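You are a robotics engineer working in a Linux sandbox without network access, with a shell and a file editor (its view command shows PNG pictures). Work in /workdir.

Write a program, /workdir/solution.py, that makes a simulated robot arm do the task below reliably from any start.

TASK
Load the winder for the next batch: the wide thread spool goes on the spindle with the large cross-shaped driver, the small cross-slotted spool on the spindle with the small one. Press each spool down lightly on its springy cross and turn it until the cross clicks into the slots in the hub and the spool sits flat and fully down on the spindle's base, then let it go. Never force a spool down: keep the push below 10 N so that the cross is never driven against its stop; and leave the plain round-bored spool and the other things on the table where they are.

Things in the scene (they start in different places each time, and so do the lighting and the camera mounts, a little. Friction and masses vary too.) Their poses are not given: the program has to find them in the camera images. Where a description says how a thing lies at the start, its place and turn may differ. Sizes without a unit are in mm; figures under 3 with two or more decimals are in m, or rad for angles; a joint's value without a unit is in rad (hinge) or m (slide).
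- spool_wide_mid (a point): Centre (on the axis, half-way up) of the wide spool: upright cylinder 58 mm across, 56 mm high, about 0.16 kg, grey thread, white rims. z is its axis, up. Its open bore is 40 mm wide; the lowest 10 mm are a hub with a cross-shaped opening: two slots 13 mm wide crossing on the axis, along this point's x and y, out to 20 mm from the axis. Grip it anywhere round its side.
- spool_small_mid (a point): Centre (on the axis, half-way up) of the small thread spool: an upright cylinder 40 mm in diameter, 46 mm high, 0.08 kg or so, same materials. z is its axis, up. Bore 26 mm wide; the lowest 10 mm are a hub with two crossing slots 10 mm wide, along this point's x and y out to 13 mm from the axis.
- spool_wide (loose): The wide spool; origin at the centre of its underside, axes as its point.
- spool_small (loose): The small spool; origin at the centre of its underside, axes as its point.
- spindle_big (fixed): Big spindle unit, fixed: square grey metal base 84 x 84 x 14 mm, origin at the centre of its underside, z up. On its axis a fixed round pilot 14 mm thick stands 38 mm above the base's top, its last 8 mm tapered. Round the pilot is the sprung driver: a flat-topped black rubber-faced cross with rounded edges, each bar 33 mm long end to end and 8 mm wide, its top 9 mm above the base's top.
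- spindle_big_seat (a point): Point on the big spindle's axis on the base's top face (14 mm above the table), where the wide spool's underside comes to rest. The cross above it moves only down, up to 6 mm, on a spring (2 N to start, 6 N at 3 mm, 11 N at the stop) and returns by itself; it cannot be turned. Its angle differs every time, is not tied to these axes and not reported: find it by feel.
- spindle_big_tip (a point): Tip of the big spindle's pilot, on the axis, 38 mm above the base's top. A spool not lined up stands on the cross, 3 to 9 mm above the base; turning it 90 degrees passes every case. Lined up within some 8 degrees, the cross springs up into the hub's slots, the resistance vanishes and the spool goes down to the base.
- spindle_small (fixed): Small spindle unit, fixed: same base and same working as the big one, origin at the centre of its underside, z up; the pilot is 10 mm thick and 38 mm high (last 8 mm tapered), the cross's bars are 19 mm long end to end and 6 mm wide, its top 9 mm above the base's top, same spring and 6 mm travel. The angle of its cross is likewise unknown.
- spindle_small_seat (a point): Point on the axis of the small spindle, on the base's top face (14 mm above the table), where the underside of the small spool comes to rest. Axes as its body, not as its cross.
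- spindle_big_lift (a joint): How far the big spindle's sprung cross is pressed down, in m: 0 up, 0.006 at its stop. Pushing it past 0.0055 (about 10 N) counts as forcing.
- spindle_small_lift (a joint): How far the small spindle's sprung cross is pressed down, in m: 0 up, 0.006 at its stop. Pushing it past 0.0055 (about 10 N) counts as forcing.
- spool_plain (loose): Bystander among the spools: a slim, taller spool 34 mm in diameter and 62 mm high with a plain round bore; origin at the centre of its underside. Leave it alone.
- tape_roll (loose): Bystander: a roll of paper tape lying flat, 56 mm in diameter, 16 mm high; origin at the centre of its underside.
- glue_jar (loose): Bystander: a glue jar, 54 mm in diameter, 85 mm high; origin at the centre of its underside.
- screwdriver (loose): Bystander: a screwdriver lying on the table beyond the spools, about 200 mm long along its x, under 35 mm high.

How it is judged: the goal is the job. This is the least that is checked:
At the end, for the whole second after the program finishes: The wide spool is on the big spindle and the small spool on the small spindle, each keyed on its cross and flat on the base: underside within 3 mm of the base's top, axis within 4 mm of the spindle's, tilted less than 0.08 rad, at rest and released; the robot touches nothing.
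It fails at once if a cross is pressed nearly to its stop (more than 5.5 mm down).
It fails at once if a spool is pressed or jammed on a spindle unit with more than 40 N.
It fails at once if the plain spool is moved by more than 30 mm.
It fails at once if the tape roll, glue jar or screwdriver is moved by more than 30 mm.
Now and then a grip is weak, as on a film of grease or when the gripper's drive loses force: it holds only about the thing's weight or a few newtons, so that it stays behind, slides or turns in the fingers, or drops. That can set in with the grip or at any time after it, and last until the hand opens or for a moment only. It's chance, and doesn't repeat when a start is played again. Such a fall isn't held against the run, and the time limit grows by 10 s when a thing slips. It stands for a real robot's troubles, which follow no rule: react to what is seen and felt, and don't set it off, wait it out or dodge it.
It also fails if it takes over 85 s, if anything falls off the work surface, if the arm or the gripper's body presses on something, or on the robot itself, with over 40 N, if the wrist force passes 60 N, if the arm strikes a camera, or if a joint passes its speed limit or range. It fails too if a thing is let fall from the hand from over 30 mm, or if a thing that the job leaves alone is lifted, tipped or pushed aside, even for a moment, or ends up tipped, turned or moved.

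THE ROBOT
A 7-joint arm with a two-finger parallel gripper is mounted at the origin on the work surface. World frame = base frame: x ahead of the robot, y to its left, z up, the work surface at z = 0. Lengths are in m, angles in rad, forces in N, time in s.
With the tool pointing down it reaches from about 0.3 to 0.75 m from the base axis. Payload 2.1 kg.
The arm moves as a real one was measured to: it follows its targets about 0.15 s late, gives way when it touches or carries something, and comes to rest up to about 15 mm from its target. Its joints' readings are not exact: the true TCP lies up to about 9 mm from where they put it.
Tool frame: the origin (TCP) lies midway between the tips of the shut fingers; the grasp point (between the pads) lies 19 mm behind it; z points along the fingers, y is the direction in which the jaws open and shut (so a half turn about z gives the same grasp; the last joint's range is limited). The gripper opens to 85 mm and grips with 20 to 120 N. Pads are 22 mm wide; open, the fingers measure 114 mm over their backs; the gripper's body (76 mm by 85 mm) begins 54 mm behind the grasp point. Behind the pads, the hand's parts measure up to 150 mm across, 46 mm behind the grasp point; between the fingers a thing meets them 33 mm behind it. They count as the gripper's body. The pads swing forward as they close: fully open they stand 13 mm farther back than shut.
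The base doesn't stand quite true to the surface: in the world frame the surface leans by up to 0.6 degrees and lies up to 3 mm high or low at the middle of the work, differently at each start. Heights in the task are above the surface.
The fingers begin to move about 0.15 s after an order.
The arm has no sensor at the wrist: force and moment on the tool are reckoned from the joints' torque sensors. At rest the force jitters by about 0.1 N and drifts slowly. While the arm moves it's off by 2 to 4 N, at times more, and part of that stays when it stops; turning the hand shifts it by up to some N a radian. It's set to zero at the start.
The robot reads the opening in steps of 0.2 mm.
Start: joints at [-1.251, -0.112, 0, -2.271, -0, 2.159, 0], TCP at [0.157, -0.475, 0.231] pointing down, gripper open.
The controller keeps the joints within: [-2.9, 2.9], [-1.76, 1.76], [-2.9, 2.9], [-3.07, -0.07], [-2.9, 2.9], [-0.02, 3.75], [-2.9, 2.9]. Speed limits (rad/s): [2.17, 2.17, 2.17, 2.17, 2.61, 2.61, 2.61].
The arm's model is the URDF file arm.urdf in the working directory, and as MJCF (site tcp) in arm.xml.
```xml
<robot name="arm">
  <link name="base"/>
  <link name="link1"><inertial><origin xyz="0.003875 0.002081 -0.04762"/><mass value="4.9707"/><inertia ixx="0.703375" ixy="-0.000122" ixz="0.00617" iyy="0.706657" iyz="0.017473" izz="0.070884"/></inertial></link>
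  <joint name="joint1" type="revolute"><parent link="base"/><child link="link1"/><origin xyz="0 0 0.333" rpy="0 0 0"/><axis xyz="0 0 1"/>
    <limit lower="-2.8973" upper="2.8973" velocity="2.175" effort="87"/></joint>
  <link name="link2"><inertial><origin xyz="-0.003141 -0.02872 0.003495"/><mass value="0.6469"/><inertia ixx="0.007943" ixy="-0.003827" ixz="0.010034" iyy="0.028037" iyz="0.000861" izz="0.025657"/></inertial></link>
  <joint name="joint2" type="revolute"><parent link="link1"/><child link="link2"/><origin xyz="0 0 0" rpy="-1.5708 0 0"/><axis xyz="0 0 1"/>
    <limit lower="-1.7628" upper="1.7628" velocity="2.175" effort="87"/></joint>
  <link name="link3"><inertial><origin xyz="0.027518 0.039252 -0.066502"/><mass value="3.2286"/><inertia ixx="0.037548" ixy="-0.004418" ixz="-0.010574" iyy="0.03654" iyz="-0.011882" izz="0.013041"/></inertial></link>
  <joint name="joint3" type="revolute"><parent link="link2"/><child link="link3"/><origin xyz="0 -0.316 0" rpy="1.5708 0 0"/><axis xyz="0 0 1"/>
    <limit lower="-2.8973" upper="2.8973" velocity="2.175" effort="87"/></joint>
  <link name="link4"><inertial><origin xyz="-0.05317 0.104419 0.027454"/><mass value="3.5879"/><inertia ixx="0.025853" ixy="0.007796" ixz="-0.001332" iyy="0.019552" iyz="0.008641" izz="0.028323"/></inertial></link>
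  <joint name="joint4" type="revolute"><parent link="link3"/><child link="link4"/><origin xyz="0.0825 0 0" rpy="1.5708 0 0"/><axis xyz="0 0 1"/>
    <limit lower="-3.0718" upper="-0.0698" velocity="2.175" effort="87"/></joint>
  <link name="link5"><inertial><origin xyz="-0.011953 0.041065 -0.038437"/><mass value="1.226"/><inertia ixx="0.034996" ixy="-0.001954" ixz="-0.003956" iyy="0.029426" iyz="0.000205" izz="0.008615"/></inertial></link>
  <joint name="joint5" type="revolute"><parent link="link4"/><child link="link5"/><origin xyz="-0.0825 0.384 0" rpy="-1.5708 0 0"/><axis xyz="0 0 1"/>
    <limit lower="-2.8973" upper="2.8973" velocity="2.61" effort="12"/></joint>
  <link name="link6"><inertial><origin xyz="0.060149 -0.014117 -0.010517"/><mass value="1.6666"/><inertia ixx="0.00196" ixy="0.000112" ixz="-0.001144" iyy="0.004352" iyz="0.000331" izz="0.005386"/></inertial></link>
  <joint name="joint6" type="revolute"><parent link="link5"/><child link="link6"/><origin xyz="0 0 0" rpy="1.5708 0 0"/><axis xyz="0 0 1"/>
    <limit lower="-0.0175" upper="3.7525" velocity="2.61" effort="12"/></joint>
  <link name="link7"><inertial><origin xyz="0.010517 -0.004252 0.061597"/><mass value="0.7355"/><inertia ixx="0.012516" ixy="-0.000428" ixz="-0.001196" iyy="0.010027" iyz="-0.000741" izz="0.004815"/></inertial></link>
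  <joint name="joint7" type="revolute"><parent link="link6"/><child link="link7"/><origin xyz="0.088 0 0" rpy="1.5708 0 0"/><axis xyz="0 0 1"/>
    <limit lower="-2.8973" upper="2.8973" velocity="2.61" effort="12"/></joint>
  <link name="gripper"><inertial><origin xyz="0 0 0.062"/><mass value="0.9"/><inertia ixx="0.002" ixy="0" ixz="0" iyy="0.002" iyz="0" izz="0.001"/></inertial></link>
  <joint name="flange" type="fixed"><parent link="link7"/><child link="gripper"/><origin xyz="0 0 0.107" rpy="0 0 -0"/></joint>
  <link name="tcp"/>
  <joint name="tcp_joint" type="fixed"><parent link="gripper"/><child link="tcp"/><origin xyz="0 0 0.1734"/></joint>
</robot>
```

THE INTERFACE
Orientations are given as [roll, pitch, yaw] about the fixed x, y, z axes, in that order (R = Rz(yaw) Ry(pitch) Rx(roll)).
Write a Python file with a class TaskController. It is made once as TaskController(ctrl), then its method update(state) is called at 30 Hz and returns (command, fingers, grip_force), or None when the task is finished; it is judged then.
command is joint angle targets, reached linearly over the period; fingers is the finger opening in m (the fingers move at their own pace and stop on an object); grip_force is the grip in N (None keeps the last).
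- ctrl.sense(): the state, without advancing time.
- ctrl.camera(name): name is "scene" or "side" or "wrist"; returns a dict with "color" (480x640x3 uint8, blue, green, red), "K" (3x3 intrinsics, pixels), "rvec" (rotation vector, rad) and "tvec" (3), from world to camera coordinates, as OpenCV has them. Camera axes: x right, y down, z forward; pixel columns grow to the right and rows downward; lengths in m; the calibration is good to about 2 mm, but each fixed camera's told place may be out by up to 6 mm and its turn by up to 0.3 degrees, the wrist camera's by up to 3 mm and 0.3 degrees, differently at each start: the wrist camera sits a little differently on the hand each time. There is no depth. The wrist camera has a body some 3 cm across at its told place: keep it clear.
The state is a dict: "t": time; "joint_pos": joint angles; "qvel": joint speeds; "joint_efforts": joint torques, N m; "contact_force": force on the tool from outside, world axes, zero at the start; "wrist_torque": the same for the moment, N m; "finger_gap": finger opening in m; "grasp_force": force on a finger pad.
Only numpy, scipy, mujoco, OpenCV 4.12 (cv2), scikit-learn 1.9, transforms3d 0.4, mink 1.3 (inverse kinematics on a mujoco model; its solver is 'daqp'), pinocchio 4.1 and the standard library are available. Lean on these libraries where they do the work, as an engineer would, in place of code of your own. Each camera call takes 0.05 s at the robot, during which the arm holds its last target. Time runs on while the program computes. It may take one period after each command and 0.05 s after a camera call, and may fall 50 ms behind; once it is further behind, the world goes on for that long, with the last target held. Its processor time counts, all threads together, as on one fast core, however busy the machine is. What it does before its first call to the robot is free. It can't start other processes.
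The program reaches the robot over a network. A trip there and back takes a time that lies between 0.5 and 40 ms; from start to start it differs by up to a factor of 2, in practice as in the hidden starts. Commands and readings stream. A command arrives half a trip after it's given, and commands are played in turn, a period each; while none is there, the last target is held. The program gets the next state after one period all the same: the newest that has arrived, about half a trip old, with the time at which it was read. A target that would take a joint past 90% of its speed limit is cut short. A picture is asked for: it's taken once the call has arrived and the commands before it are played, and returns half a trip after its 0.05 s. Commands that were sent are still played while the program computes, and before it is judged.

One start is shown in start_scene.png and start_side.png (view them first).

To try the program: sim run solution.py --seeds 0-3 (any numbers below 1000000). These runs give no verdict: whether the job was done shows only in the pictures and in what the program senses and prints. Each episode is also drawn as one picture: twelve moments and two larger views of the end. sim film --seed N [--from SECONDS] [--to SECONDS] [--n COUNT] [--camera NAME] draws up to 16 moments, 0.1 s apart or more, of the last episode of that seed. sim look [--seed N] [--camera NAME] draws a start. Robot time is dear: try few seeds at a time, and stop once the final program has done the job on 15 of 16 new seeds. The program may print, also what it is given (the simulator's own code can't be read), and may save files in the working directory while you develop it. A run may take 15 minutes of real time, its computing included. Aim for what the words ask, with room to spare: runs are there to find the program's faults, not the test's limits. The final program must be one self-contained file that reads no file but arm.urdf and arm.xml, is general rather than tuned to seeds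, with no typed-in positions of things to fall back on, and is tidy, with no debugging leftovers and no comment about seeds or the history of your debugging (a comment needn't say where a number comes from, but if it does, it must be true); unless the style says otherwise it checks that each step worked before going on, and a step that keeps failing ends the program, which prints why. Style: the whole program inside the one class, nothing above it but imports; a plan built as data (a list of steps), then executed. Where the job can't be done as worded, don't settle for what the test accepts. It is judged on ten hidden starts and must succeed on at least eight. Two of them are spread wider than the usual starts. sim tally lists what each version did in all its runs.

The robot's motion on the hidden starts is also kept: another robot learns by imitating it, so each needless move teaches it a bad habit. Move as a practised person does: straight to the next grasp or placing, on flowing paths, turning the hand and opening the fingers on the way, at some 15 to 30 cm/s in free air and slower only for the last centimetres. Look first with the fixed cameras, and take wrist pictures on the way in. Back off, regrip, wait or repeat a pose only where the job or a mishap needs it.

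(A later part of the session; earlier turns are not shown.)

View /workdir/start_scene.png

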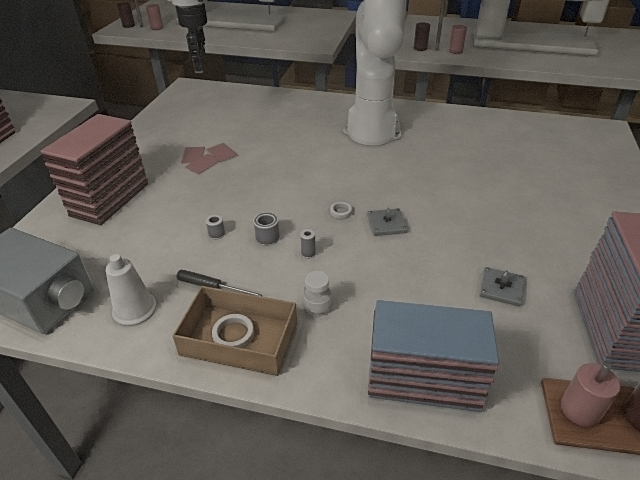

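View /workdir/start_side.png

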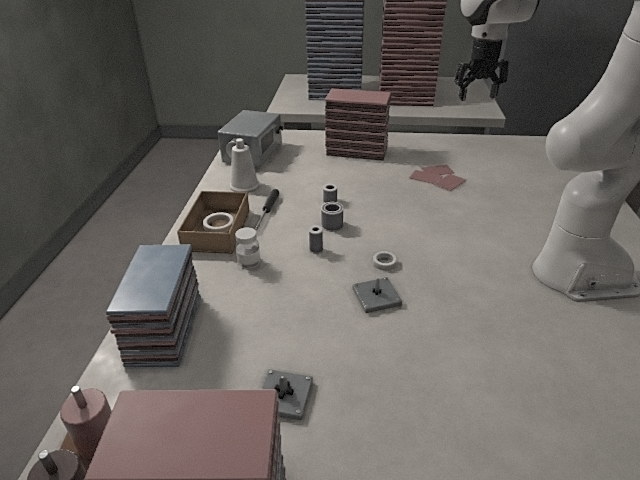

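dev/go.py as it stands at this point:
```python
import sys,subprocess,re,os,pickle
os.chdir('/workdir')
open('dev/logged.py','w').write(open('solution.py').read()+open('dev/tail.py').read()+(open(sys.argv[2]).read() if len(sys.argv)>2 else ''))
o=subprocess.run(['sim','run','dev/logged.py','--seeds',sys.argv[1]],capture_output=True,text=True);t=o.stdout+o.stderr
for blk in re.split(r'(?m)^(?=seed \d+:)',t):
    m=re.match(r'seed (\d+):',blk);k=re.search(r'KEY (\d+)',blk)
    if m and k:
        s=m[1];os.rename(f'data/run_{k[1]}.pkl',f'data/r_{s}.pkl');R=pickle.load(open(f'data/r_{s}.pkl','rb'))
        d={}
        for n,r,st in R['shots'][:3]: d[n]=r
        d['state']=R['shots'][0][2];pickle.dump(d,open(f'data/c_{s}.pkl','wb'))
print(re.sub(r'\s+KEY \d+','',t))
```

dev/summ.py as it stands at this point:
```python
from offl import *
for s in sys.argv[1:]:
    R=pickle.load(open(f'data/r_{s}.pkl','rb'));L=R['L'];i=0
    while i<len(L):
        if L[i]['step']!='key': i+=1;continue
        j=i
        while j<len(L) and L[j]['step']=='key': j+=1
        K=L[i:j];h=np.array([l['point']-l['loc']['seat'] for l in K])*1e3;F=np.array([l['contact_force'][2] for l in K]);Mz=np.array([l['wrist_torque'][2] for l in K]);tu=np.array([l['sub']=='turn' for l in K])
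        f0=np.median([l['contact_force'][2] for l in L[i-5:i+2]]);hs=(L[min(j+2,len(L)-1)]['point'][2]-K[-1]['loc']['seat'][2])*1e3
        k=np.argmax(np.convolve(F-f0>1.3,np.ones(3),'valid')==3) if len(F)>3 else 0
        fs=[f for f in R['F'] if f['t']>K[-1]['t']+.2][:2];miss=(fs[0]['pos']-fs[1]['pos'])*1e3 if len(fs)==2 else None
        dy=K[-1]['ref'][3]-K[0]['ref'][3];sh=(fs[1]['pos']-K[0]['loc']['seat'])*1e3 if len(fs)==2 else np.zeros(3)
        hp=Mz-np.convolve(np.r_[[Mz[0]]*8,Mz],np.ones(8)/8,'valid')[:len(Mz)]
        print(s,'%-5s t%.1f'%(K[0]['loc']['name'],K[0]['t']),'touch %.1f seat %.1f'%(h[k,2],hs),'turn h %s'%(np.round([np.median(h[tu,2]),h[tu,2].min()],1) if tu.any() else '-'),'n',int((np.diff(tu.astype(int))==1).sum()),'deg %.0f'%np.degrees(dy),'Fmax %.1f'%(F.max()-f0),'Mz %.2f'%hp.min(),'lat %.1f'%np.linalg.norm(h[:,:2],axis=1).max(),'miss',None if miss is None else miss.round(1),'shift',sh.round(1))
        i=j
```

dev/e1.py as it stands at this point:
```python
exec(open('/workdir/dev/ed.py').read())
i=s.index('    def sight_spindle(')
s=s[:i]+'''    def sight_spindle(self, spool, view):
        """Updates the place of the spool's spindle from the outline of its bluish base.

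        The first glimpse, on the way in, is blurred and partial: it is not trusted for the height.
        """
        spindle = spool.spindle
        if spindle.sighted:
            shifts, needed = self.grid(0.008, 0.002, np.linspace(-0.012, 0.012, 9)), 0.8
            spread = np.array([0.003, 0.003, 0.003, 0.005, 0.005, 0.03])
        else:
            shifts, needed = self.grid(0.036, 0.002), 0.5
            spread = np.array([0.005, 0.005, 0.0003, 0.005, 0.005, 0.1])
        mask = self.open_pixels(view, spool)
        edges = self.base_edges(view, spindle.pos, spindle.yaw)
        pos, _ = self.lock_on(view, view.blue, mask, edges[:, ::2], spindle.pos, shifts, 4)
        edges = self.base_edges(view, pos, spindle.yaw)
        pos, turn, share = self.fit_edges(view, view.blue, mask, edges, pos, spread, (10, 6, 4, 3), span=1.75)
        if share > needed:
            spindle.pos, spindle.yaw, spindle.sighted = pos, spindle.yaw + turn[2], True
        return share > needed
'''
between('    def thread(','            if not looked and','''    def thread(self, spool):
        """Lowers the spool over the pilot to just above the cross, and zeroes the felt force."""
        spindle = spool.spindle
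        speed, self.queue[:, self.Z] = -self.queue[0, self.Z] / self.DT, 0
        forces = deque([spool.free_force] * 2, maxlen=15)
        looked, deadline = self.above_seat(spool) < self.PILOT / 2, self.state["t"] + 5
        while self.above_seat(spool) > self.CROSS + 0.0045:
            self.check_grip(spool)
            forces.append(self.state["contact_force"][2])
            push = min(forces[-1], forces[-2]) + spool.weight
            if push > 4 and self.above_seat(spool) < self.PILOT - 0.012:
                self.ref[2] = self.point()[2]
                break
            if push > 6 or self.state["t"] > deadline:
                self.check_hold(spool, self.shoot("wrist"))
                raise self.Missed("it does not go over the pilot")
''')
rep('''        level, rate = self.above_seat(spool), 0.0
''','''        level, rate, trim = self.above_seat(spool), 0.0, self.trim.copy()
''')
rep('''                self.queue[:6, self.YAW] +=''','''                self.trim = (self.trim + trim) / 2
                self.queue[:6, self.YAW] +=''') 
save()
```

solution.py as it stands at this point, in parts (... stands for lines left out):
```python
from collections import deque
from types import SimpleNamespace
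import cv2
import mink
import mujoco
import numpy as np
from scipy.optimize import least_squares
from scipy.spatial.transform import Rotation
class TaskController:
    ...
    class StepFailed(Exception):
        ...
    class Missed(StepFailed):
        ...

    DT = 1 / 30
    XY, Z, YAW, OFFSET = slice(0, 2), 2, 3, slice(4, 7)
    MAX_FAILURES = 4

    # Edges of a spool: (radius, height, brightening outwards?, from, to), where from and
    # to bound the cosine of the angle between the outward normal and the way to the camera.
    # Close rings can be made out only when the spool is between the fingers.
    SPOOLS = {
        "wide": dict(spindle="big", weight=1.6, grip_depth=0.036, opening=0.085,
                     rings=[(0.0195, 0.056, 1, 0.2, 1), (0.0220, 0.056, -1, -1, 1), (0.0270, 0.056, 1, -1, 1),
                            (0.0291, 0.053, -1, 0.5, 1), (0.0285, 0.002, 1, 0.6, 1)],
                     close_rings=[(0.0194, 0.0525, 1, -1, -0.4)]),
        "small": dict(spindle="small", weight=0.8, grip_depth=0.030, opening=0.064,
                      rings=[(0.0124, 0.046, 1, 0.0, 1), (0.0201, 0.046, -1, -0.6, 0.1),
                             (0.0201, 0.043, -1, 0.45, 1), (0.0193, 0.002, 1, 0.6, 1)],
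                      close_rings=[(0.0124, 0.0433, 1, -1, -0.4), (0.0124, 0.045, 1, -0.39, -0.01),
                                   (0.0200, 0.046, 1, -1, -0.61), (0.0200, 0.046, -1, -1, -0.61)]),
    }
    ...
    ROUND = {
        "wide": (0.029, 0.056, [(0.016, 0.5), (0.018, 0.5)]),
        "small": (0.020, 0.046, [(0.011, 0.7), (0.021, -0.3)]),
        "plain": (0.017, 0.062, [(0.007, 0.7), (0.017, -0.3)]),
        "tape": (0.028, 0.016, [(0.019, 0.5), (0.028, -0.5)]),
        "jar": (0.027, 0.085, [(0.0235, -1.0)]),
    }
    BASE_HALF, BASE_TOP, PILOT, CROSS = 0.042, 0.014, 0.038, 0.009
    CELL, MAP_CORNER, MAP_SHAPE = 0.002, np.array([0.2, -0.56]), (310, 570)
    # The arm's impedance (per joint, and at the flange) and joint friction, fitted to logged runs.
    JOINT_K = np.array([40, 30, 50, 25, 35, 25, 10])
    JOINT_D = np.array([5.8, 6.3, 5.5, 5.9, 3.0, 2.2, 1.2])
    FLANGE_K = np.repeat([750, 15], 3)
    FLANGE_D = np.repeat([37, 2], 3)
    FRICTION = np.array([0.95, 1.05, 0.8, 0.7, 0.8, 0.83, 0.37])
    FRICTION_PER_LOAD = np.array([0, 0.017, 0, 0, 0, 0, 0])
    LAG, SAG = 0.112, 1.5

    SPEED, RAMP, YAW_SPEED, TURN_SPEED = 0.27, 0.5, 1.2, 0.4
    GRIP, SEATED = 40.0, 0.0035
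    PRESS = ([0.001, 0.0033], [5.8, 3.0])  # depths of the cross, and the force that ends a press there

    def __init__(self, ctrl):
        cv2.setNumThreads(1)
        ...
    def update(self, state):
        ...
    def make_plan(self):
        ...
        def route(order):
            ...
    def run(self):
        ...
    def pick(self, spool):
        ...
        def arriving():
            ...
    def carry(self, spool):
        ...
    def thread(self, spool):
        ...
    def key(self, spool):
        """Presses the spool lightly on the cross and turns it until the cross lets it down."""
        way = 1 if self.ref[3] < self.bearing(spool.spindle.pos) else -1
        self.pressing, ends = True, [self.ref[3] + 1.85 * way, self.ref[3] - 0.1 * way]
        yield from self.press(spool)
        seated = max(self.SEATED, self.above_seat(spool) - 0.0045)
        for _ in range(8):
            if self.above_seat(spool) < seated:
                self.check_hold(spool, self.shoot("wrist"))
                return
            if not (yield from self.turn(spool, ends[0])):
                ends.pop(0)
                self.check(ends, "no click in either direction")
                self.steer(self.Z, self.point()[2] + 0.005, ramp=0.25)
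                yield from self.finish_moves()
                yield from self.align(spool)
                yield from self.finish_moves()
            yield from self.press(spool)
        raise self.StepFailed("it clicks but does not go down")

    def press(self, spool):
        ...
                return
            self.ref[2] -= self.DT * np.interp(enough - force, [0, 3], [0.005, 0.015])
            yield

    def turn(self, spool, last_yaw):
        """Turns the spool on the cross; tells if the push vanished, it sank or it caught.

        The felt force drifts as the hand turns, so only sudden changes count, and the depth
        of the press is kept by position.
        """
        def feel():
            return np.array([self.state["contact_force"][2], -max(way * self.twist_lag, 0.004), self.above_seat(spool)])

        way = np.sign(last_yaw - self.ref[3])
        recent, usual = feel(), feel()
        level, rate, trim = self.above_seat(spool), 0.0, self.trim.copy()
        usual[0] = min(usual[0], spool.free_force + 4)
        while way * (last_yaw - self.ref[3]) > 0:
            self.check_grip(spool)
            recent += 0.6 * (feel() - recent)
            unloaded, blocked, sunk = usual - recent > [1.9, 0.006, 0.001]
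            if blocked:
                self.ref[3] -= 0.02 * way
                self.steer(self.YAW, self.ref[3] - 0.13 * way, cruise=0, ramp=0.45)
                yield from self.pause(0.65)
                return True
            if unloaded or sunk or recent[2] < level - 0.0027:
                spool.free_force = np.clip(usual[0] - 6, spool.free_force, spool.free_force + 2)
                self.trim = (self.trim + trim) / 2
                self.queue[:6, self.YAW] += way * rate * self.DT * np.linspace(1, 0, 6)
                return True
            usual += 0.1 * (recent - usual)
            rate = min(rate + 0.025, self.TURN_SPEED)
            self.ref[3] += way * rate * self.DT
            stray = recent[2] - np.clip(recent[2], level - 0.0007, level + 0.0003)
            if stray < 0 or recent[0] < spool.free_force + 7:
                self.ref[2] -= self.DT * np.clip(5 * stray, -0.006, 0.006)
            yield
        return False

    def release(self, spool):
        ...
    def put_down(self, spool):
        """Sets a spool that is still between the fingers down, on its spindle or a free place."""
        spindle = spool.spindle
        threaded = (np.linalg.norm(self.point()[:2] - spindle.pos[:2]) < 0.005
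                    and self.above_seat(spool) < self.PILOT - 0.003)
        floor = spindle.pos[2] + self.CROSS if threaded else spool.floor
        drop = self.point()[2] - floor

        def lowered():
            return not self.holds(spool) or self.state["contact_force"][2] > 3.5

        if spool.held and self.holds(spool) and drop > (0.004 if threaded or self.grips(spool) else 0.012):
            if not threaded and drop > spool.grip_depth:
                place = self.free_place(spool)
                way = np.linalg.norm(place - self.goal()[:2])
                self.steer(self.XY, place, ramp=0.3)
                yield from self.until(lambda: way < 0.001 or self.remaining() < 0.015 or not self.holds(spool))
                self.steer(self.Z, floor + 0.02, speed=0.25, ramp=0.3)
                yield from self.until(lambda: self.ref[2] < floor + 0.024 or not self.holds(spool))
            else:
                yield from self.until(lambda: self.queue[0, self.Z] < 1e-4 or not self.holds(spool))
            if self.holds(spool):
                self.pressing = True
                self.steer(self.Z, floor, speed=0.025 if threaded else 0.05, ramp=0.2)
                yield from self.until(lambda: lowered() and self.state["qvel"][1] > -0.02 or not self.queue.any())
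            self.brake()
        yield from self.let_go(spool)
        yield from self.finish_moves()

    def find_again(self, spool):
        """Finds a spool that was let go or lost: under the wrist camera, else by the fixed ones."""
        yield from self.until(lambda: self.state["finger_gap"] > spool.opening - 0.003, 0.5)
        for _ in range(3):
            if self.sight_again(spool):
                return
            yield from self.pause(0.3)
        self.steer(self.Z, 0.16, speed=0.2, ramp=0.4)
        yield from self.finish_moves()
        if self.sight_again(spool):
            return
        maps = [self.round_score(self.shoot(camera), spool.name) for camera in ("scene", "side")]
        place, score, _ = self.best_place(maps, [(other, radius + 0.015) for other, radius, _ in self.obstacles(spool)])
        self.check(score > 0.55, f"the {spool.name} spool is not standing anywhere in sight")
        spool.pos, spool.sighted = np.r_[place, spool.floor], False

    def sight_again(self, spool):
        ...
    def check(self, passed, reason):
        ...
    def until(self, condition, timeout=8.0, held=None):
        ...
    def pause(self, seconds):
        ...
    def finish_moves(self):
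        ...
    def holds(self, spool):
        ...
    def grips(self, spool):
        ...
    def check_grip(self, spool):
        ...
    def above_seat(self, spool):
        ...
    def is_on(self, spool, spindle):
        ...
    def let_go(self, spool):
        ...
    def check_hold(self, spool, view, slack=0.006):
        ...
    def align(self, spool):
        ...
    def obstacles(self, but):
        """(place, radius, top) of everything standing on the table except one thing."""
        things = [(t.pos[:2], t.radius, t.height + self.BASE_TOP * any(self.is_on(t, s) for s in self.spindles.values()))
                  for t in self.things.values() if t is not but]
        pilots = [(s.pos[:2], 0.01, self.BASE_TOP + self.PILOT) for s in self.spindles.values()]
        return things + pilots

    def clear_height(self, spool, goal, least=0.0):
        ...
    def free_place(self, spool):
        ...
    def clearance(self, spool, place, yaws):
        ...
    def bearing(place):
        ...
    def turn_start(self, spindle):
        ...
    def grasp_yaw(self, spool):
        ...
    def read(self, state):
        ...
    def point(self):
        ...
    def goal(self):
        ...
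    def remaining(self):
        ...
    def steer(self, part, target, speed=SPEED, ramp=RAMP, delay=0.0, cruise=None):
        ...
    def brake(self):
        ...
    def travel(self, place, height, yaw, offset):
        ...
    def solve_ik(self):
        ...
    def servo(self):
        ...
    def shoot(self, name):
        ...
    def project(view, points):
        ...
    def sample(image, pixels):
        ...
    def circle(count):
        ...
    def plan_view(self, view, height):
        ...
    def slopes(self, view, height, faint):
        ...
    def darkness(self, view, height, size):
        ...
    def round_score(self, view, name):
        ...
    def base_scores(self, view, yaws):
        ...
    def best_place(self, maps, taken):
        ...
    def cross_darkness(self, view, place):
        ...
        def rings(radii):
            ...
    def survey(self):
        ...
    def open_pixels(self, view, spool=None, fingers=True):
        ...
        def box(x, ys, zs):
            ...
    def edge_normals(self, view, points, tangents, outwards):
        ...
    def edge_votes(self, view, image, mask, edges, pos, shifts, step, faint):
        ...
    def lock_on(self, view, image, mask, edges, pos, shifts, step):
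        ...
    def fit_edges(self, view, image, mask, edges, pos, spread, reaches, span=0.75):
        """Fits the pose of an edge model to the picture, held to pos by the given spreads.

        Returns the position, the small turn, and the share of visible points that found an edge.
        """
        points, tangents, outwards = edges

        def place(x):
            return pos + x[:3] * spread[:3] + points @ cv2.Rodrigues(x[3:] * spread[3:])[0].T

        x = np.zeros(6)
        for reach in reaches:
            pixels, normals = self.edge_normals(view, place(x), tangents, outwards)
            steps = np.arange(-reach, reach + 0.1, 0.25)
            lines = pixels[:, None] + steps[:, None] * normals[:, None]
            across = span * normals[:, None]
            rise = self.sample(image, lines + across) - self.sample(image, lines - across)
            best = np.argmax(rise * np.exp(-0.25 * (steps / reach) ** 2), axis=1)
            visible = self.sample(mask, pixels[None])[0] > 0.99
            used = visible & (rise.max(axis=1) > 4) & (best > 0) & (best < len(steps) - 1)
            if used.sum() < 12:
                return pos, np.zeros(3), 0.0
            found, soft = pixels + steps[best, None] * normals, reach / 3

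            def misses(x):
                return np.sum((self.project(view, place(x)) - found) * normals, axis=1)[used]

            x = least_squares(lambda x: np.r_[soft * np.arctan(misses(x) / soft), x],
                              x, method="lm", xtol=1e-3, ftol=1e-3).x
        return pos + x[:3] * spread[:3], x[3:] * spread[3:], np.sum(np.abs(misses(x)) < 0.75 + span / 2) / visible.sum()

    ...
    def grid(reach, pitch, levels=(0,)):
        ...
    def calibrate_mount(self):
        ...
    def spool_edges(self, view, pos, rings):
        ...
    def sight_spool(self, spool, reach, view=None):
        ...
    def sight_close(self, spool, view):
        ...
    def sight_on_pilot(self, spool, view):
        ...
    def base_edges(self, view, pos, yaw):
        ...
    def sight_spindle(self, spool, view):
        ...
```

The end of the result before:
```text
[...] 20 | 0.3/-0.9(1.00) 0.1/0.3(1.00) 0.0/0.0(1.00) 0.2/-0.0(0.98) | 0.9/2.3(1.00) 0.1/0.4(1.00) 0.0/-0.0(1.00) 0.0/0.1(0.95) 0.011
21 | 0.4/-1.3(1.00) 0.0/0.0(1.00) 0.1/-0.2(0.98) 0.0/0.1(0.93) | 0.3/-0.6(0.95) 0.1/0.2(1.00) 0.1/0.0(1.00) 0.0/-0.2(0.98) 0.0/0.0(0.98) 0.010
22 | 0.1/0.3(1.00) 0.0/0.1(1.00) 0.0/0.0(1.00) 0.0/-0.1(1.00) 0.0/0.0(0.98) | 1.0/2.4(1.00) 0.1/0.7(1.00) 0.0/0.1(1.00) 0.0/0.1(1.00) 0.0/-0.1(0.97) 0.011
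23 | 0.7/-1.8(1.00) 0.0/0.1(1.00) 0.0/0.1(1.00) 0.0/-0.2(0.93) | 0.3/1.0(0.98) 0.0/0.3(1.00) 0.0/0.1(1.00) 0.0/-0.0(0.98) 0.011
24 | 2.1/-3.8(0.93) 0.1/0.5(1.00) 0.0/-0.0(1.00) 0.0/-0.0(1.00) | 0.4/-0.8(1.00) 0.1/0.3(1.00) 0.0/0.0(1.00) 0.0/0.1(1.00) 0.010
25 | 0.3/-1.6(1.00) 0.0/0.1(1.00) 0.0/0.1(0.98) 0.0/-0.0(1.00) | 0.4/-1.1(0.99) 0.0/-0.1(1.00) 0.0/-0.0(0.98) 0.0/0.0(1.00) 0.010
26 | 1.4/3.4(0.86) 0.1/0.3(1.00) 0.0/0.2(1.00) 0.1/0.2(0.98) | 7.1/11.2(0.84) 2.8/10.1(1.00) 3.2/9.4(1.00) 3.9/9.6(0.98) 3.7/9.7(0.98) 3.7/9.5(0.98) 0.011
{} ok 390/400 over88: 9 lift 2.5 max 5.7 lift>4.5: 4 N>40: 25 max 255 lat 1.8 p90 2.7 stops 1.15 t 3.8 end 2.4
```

```bash
cd /workdir; cat > dev/e1.py <<'EOF'
exec(open('/workdir/dev/ed.py').read())
between('        def lowered():','        if spool.held and self.holds(spool) and drop','''        def landed():
            rising = self.state["qvel"][1] < -0.02
            return not rising and (self.state["contact_force"][2] > 3.5 or not self.holds(spool))

''')
rep('lambda: lowered() and self.state["qvel"][1] > -0.02 or not','lambda: landed() or not')
rep('''        place, score, _ = self.best_place(maps, [(other, radius + 0.015) for other, radius, _ in self.obstacles(spool)])
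''','''        taken = [(other, radius + 0.015) for other, radius, _ in self.obstacles(spool)]
        place, score, _ = self.best_place(maps, taken)
''')
between('        things = [(t.pos[:2]','        pilots = [','''        def top(thing):
            return thing.height + self.BASE_TOP * any(self.is_on(thing, s) for s in self.spindles.values())

        things = [(t.pos[:2], t.radius, top(t)) for t in self.things.values() if t is not but]
''')
rep('''        return pos + x[:3] * spread[:3], x[3:] * spread[3:], np.sum(np.abs(misses(x)) < 0.75 + span / 2) / visible.sum()
''','''        share = np.sum(np.abs(misses(x)) < 0.75 + span / 2) / visible.sum()
        return pos + x[:3] * spread[:3], x[3:] * spread[3:], share
''')
rep('''        """Presses the spool lightly on the cross and turns it until the cross lets it down."""
''','''        """Presses the spool lightly on the cross and turns it until the cross lets it down.

        If a good quarter turn brings no click, the spool is lifted, centred afresh and turned back.
        """
''')
rep('''        The felt force drifts as the hand turns, so only sudden changes count, and the depth
        of the press is kept by position.
''','''        The felt force drifts as the hand turns, so only sudden changes count, and the depth
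        of the press is kept by position. A spool that catches on the far side of the slots
        is turned back towards their middle.
''')
rep('''        def feel():
            return np.array([self.state["contact_force"][2], -max(way * self.twist_lag, 0.004), self.above_seat(spool)])
''','''        def feel():
            lag = max(way * self.twist_lag, 0.004)
            return np.array([self.state["contact_force"][2], -lag, self.above_seat(spool)])
''')
rep('''    # Close rings can be made out only when the spool is between the fingers.
''','''    # Close rings can be made out only when the spool is between the fingers. An edge that
    # may brighten either way is listed once for each.
''')
rep('    LAG, SAG = 0.112, 1.5\n','    LAG, SAG = 0.112, 1.5  # delay in s, and the downward force in N that the unloaded arm gives way to\n')
save()
EOF
python dev/e1.py; awk 'length>120{print FILENAME": "FNR": "length}' solution.py; sed -n 135,385p solution.py
```

```bash
cd /workdir; python dev/go.py 26-29 | grep -v drawn; python dev/summ.py 26 27 28 29
```

```text
            print("Both spools are keyed and seated.")
        except self.StepFailed as failure:
            print(f"Stopped: {failure}")
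        yield from self.finish_moves()

    # ------------------------------------------------------------------ the steps

    def pick(self, spool):
        """Goes to the spool, corrects by wrist pictures on the way down, and grips it."""
        offset = np.array([0, 0, spool.height - spool.grip_depth])
        self.opening = spool.opening
        near = spool.sighted and np.linalg.norm(self.goal()[:2] - spool.pos[:2]) < 0.01
        if near and self.clearance(spool, spool.pos, self.goal()[3:4])[0] > 0.005:
            if self.is_on(spool, spool.spindle):
                self.steer(self.YAW, self.grasp_yaw(spool), speed=self.YAW_SPEED, ramp=0.3)
            self.steer(self.OFFSET, offset, ramp=0.3)
        else:
            height = self.clear_height(spool, spool.pos, spool.pos[2] + spool.height) + 0.025 - offset[2]
            self.travel(spool.pos, height, self.grasp_yaw(spool), offset)
            yield from self.until(lambda: self.remaining() < 0.03 and abs(self.goal()[3] - self.ref[3]) < 0.2)
            if not self.sight_spool(spool, 0.035):
                yield from self.finish_moves()
                self.check(self.sight_spool(spool, 0.05), "it is not under the wrist camera")
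            self.steer(self.XY, spool.pos[:2], ramp=0.4)
            self.steer(self.Z, spool.pos[2], speed=0.12, ramp=0.45)
            yield from self.until(lambda: self.ref[2] - spool.pos[2] < spool.grip_depth + 0.018)
            self.check(self.sight_spool(spool, 0.006), "lost sight of it")
        self.steer(self.XY, spool.pos[:2], ramp=0.3)
        self.steer(self.Z, spool.pos[2], speed=0.1, ramp=0.3)

        def arriving():
            self.check(self.state["contact_force"][2] < 8, "a finger came down on something")
            miss = np.abs(self.point() - spool.pos)
            return miss[:2].max() < 0.003 and miss[2] < 0.012 and not self.queue[3:].any()

        self.check((yield from self.until(arriving, 3.0)), "the hand did not get round it")
        spool.free_force = self.state["contact_force"][2] - spool.weight
        self.opening = 0.0
        self.check((yield from self.until(lambda: self.grips(spool), 1.2)), "no firm grip")
        spool.held, spool.offset = True, self.axes.T @ (spool.pos - self.tcp) * [1, 0, 1]
        self.load = spool.weight
        if not self.is_on(spool, spool.spindle):
            spool.stood, spool.floor = spool.pos, spool.pos[2]

    def carry(self, spool):
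        """Brings the spool over its spindle's pilot, watching that it stays in the hand."""
        spindle = spool.spindle
        if self.is_on(spool, spindle):
            self.check_hold(spool, self.shoot("wrist"), slack=0.012)
            yield from self.align(spool)
            return
        spindle.sighted, start = False, self.point()[2]
        self.travel(spindle.pos, self.clear_height(spool, spindle.pos), self.turn_start(spindle), spool.offset)
        yield from self.until(lambda: self.point()[2] > min(start + 0.008, self.goal()[2] - 0.01), held=spool)
        self.check_hold(spool, self.shoot("wrist"))
        yield from self.until(lambda: self.remaining() < 0.06, held=spool)
        if (yield from self.align(spool)):
            self.steer(self.Z, spindle.pos[2] + self.PILOT + 0.005, speed=0.06, ramp=0.6, delay=0.1)
        yield from self.until(lambda: self.remaining() < 0.003, held=spool)
        if not (yield from self.align(spool)):
            raise self.Missed("the spindle is not in sight")

    def thread(self, spool):
        """Lowers the spool over the pilot to just above the cross, and zeroes the felt force."""
        spindle = spool.spindle
        speed, self.queue[:, self.Z] = -self.queue[0, self.Z] / self.DT, 0
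        forces = deque([spool.free_force] * 2, maxlen=15)
        looked, deadline = self.above_seat(spool) < self.PILOT / 2, self.state["t"] + 5
        while self.above_seat(spool) > self.CROSS + 0.0045:
            self.check_grip(spool)
            forces.append(self.state["contact_force"][2])
            push = min(forces[-1], forces[-2]) + spool.weight
            if push > 4 and self.above_seat(spool) < self.PILOT - 0.012:
                self.ref[2] = self.point()[2]
                break
            if push > 6 or self.state["t"] > deadline:
                self.check_hold(spool, self.shoot("wrist"))
                raise self.Missed("it does not go over the pilot")
            if not looked and self.above_seat(spool) < self.PILOT - 0.006:
                looked = True
                yield from self.align(spool)
            level = self.ref[2] - spindle.pos[2]
            wanted = np.interp(level, [0.018, 0.030], [0.014, 0.04])
            off_centre = np.linalg.norm(self.point()[:2] - spindle.pos[:2]) > 0.002
            if off_centre and self.PILOT < level < self.PILOT + 0.008:
                wanted = 0.0
            speed += np.clip(wanted - speed, -0.008, 0.006)
            self.ref[2] -= speed * self.DT
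            yield
        if len(forces) == forces.maxlen:
            spool.free_force = np.median(forces)
        spool.free_force = min(spool.free_force, 1.5 - spool.weight)

    def key(self, spool):
        """Presses the spool lightly on the cross and turns it until the cross lets it down.

        If a good quarter turn brings no click, the spool is lifted, centred afresh and turned back.
        """
        way = 1 if self.ref[3] < self.bearing(spool.spindle.pos) else -1
        self.pressing, ends = True, [self.ref[3] + 1.85 * way, self.ref[3] - 0.1 * way]
        yield from self.press(spool)
        seated = max(self.SEATED, self.above_seat(spool) - 0.0045)
        for _ in range(8):
            if self.above_seat(spool) < seated:
                self.check_hold(spool, self.shoot("wrist"))
                return
            if not (yield from self.turn(spool, ends[0])):
                ends.pop(0)
                self.check(ends, "no click in either direction")
                self.steer(self.Z, self.point()[2] + 0.005, ramp=0.25)
                yield from self.finish_moves()
                yield from self.align(spool)
                yield from self.finish_moves()
            yield from self.press(spool)
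        raise self.StepFailed("it clicks but does not go down")

    def press(self, spool):
        """Goes down until the spool bears on the cross or the base.

        Force and height are each a little uncertain, so both have a say: the deeper the
        cross would be by the height, the less force it takes to stop.
        """
        force, deadline = 0.0, self.state["t"] + 3
        while True:
            self.check_grip(spool)
            self.check(self.state["t"] < deadline and self.above_seat(spool) > -0.005, "it meets no firm support")
            force += 0.4 * (self.state["contact_force"][2] - spool.free_force - force)
            enough = np.interp(self.CROSS - self.above_seat(spool), *self.PRESS)
            if force > enough:
                return
            self.ref[2] -= self.DT * np.interp(enough - force, [0, 3], [0.005, 0.015])
            yield

    def turn(self, spool, last_yaw):
        """Turns the spool on the cross; tells if the push vanished, it sank or it caught.

        The felt force drifts as the hand turns, so only sudden changes count, and the depth
        of the press is kept by position. A spool that catches on the far side of the slots
        is turned back towards their middle.
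        """
        def feel():
            lag = max(way * self.twist_lag, 0.004)
            return np.array([self.state["contact_force"][2], -lag, self.above_seat(spool)])

        way = np.sign(last_yaw - self.ref[3])
        recent, usual = feel(), feel()
        level, rate, trim = self.above_seat(spool), 0.0, self.trim.copy()
        usual[0] = min(usual[0], spool.free_force + 4)
        while way * (last_yaw - self.ref[3]) > 0:
            self.check_grip(spool)
            recent += 0.6 * (feel() - recent)
            unloaded, blocked, sunk = usual - recent > [1.9, 0.006, 0.001]
            if blocked:
                self.ref[3] -= 0.02 * way
                self.steer(self.YAW, self.ref[3] - 0.13 * way, cruise=0, ramp=0.45)
                yield from self.pause(0.65)
                return True
            if unloaded or sunk or recent[2] < level - 0.0027:
                spool.free_force = np.clip(usual[0] - 6, spool.free_force, spool.free_force + 2)
                self.trim = (self.trim + trim) / 2
                self.queue[:6, self.YAW] += way * rate * self.DT * np.linspace(1, 0, 6)
                return True
            usual += 0.1 * (recent - usual)
            rate = min(rate + 0.025, self.TURN_SPEED)
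            self.ref[3] += way * rate * self.DT
            stray = recent[2] - np.clip(recent[2], level - 0.0007, level + 0.0003)
            if stray < 0 or recent[0] < spool.free_force + 7:
                self.ref[2] -= self.DT * np.clip(5 * stray, -0.006, 0.006)
            yield
        return False

    def release(self, spool):
        """Lets go and, as the hand rises, checks that the spool sits down on the base."""
        spindle = spool.spindle
        yield from self.let_go(spool)
        start = self.ref[2]
        self.steer(self.Z, start + spool.grip_depth + 0.03, speed=0.18, ramp=0.35)
        yield from self.until(lambda: self.ref[2] > start + 0.008)
        view = self.shoot("wrist")
        seen = self.sight_close(spool, view) and self.sight_spindle(spool, view)
        self.check(seen, "it is not seen on the spindle")
        miss = spool.pos - spindle.pos
        self.check(np.linalg.norm(miss[:2]) < 0.004 and miss[2] < self.CROSS / 2, "it is not seated")

    # ------------------------------------------------------------------ recovery

    def put_down(self, spool):
        """Sets a spool that is still between the fingers down, on its spindle or a free place."""
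        spindle = spool.spindle
        threaded = (np.linalg.norm(self.point()[:2] - spindle.pos[:2]) < 0.005
                    and self.above_seat(spool) < self.PILOT - 0.003)
        floor = spindle.pos[2] + self.CROSS if threaded else spool.floor
        drop = self.point()[2] - floor

        def landed():
            rising = self.state["qvel"][1] < -0.02
            return not rising and (self.state["contact_force"][2] > 3.5 or not self.holds(spool))

        if spool.held and self.holds(spool) and drop > (0.004 if threaded or self.grips(spool) else 0.012):
            if not threaded and drop > spool.grip_depth:
                place = self.free_place(spool)
                way = np.linalg.norm(place - self.goal()[:2])
                self.steer(self.XY, place, ramp=0.3)
                yield from self.until(lambda: way < 0.001 or self.remaining() < 0.015 or not self.holds(spool))
                self.steer(self.Z, floor + 0.02, speed=0.25, ramp=0.3)
                yield from self.until(lambda: self.ref[2] < floor + 0.024 or not self.holds(spool))
            else:
                yield from self.until(lambda: self.queue[0, self.Z] < 1e-4 or not self.holds(spool))
            if self.holds(spool):
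                self.pressing = True
                self.steer(self.Z, floor, speed=0.025 if threaded else 0.05, ramp=0.2)
                yield from self.until(lambda: landed() or not self.queue.any())
            self.brake()
        yield from self.let_go(spool)
        yield from self.finish_moves()

    def find_again(self, spool):
        """Finds a spool that was let go or lost: under the wrist camera, else by the fixed ones."""
        yield from self.until(lambda: self.state["finger_gap"] > spool.opening - 0.003, 0.5)
        for _ in range(3):
            if self.sight_again(spool):
                return
            yield from self.pause(0.3)
        self.steer(self.Z, 0.16, speed=0.2, ramp=0.4)
        yield from self.finish_moves()
        if self.sight_again(spool):
            return
        maps = [self.round_score(self.shoot(camera), spool.name) for camera in ("scene", "side")]
        taken = [(other, radius + 0.015) for other, radius, _ in self.obstacles(spool)]
        place, score, _ = self.best_place(maps, taken)
        self.check(score > 0.55, f"the {spool.name} spool is not standing anywhere in sight")
        spool.pos, spool.sighted = np.r_[place, spool.floor], False

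    def sight_again(self, spool):
        """Looks for the spool below where it was last known, on its spindle or on the table."""
        view, last = self.shoot("wrist"), spool.pos
        if np.linalg.norm(last[:2] - spool.spindle.pos[:2]) < 0.03 and self.sight_on_pilot(spool, view):
            return True
        for reach in (0.008, 0.05):
            spool.pos = np.r_[last[:2], spool.floor]
            if self.sight_spool(spool, reach, view) and np.linalg.norm(spool.lean) < 0.045:
                return True
        spool.pos = last
        return False

    # ------------------------------------------------------------------ parts of steps

    def check(self, passed, reason):
        if not passed:
            raise self.StepFailed(reason)
```

```text
seed 26: ran (26.77 s, 0.42 s of it while the program computed)
  peaks (forces smoothed over 0.04 s; joint_speed as a share of its limit): {'wrist_N': 8.22, 'joint_speed': 0.63}
  printed:
    Both spools are keyed and seated.
seed 27: ran (23.92 s, 0.42 s of it while the program computed)
  peaks (forces smoothed over 0.04 s; joint_speed as a share of its limit): {'wrist_N': 8.67, 'joint_speed': 0.29}
  printed:
    Both spools are keyed and seated.
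seed 28: ran (27.04 s, 0.47 s of it while the program computed)
  peaks (forces smoothed over 0.04 s; joint_speed as a share of its limit): {'wrist_N': 6.17, 'joint_speed': 0.35}
  printed:
    Both spools are keyed and seated.
seed 29: ran (35.04 s, 0.44 s of it while the program computed)
  peaks (forces smoothed over 0.04 s; joint_speed as a share of its limit): {'wrist_N': 10.09, 'joint_speed': 0.42}
  printed:
    carry, small spool: it is not seen upright in the hand
       at t=6.98 z=84 mm, speed 0.03, force 40
    thread, small spool: the grip is fading
       at t=11.34 z=64 mm, speed 0.00, force 17
    Both spools are keyed and seated.
4 run

26 wide  t8.1 touch 9.6 seat 1.0 turn h [7.1 6.5] n 1 deg 75 Fmax 7.3 Mz -0.24 lat 4.7 miss [1.2 1.8 1. ] shift [-0.6 -1.3  0.6]
26 small t20.1 touch 8.6 seat 0.8 turn h [6.2 5.5] n 1 deg 69 Fmax 5.8 Mz -0.30 lat 3.2 miss [-0.2 -1.1  0.1] shift [-0.3  1.   1.2]
27 wide  t8.3 touch 7.3 seat -0.9 turn h [5.9 5.3] n 1 deg 42 Fmax 6.5 Mz -0.04 lat 4.5 miss [ 1.   0.7 -0. ] shift [-1.6 -0.5 -1.1]
27 small t19.0 touch 9.4 seat 1.0 turn h [6.5 5.3] n 1 deg 31 Fmax 5.8 Mz -0.05 lat 0.8 miss [0.2 0.8 0.5] shift [-0.9 -0.5 -0.5]
28 wide  t8.5 touch 9.5 seat 0.9 turn h [7.1 6.4] n 1 deg 45 Fmax 6.1 Mz -0.11 lat 2.2 miss [ 1.5  0.2 -0.6] shift [-1.1  0.4  1.2]
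28 small t21.0 touch 7.7 seat -0.3 turn h [6.  5.4] n 1 deg 55 Fmax 4.8 Mz -0.13 lat 3.0 miss [-1.   1.6  0. ] shift [ 0.3 -2.3 -0.3]
29 small t17.0 touch 10.1 seat 1.5 turn h [6.7 6.3] n 1 deg 60 Fmax 6.5 Mz -0.17 lat 3.0 miss [ 0.2 -1.1 -0.6] shift [-1.4  0.4  1.7]
29 wide  t30.1 touch 11.0 seat 1.1 turn h [7.5 7.2] n 1 deg 32 Fmax 5.6 Mz -0.10 lat 1.5 miss [ 1.6 -0.7  1.5] shift [-1.6  0.1  0.2]
```

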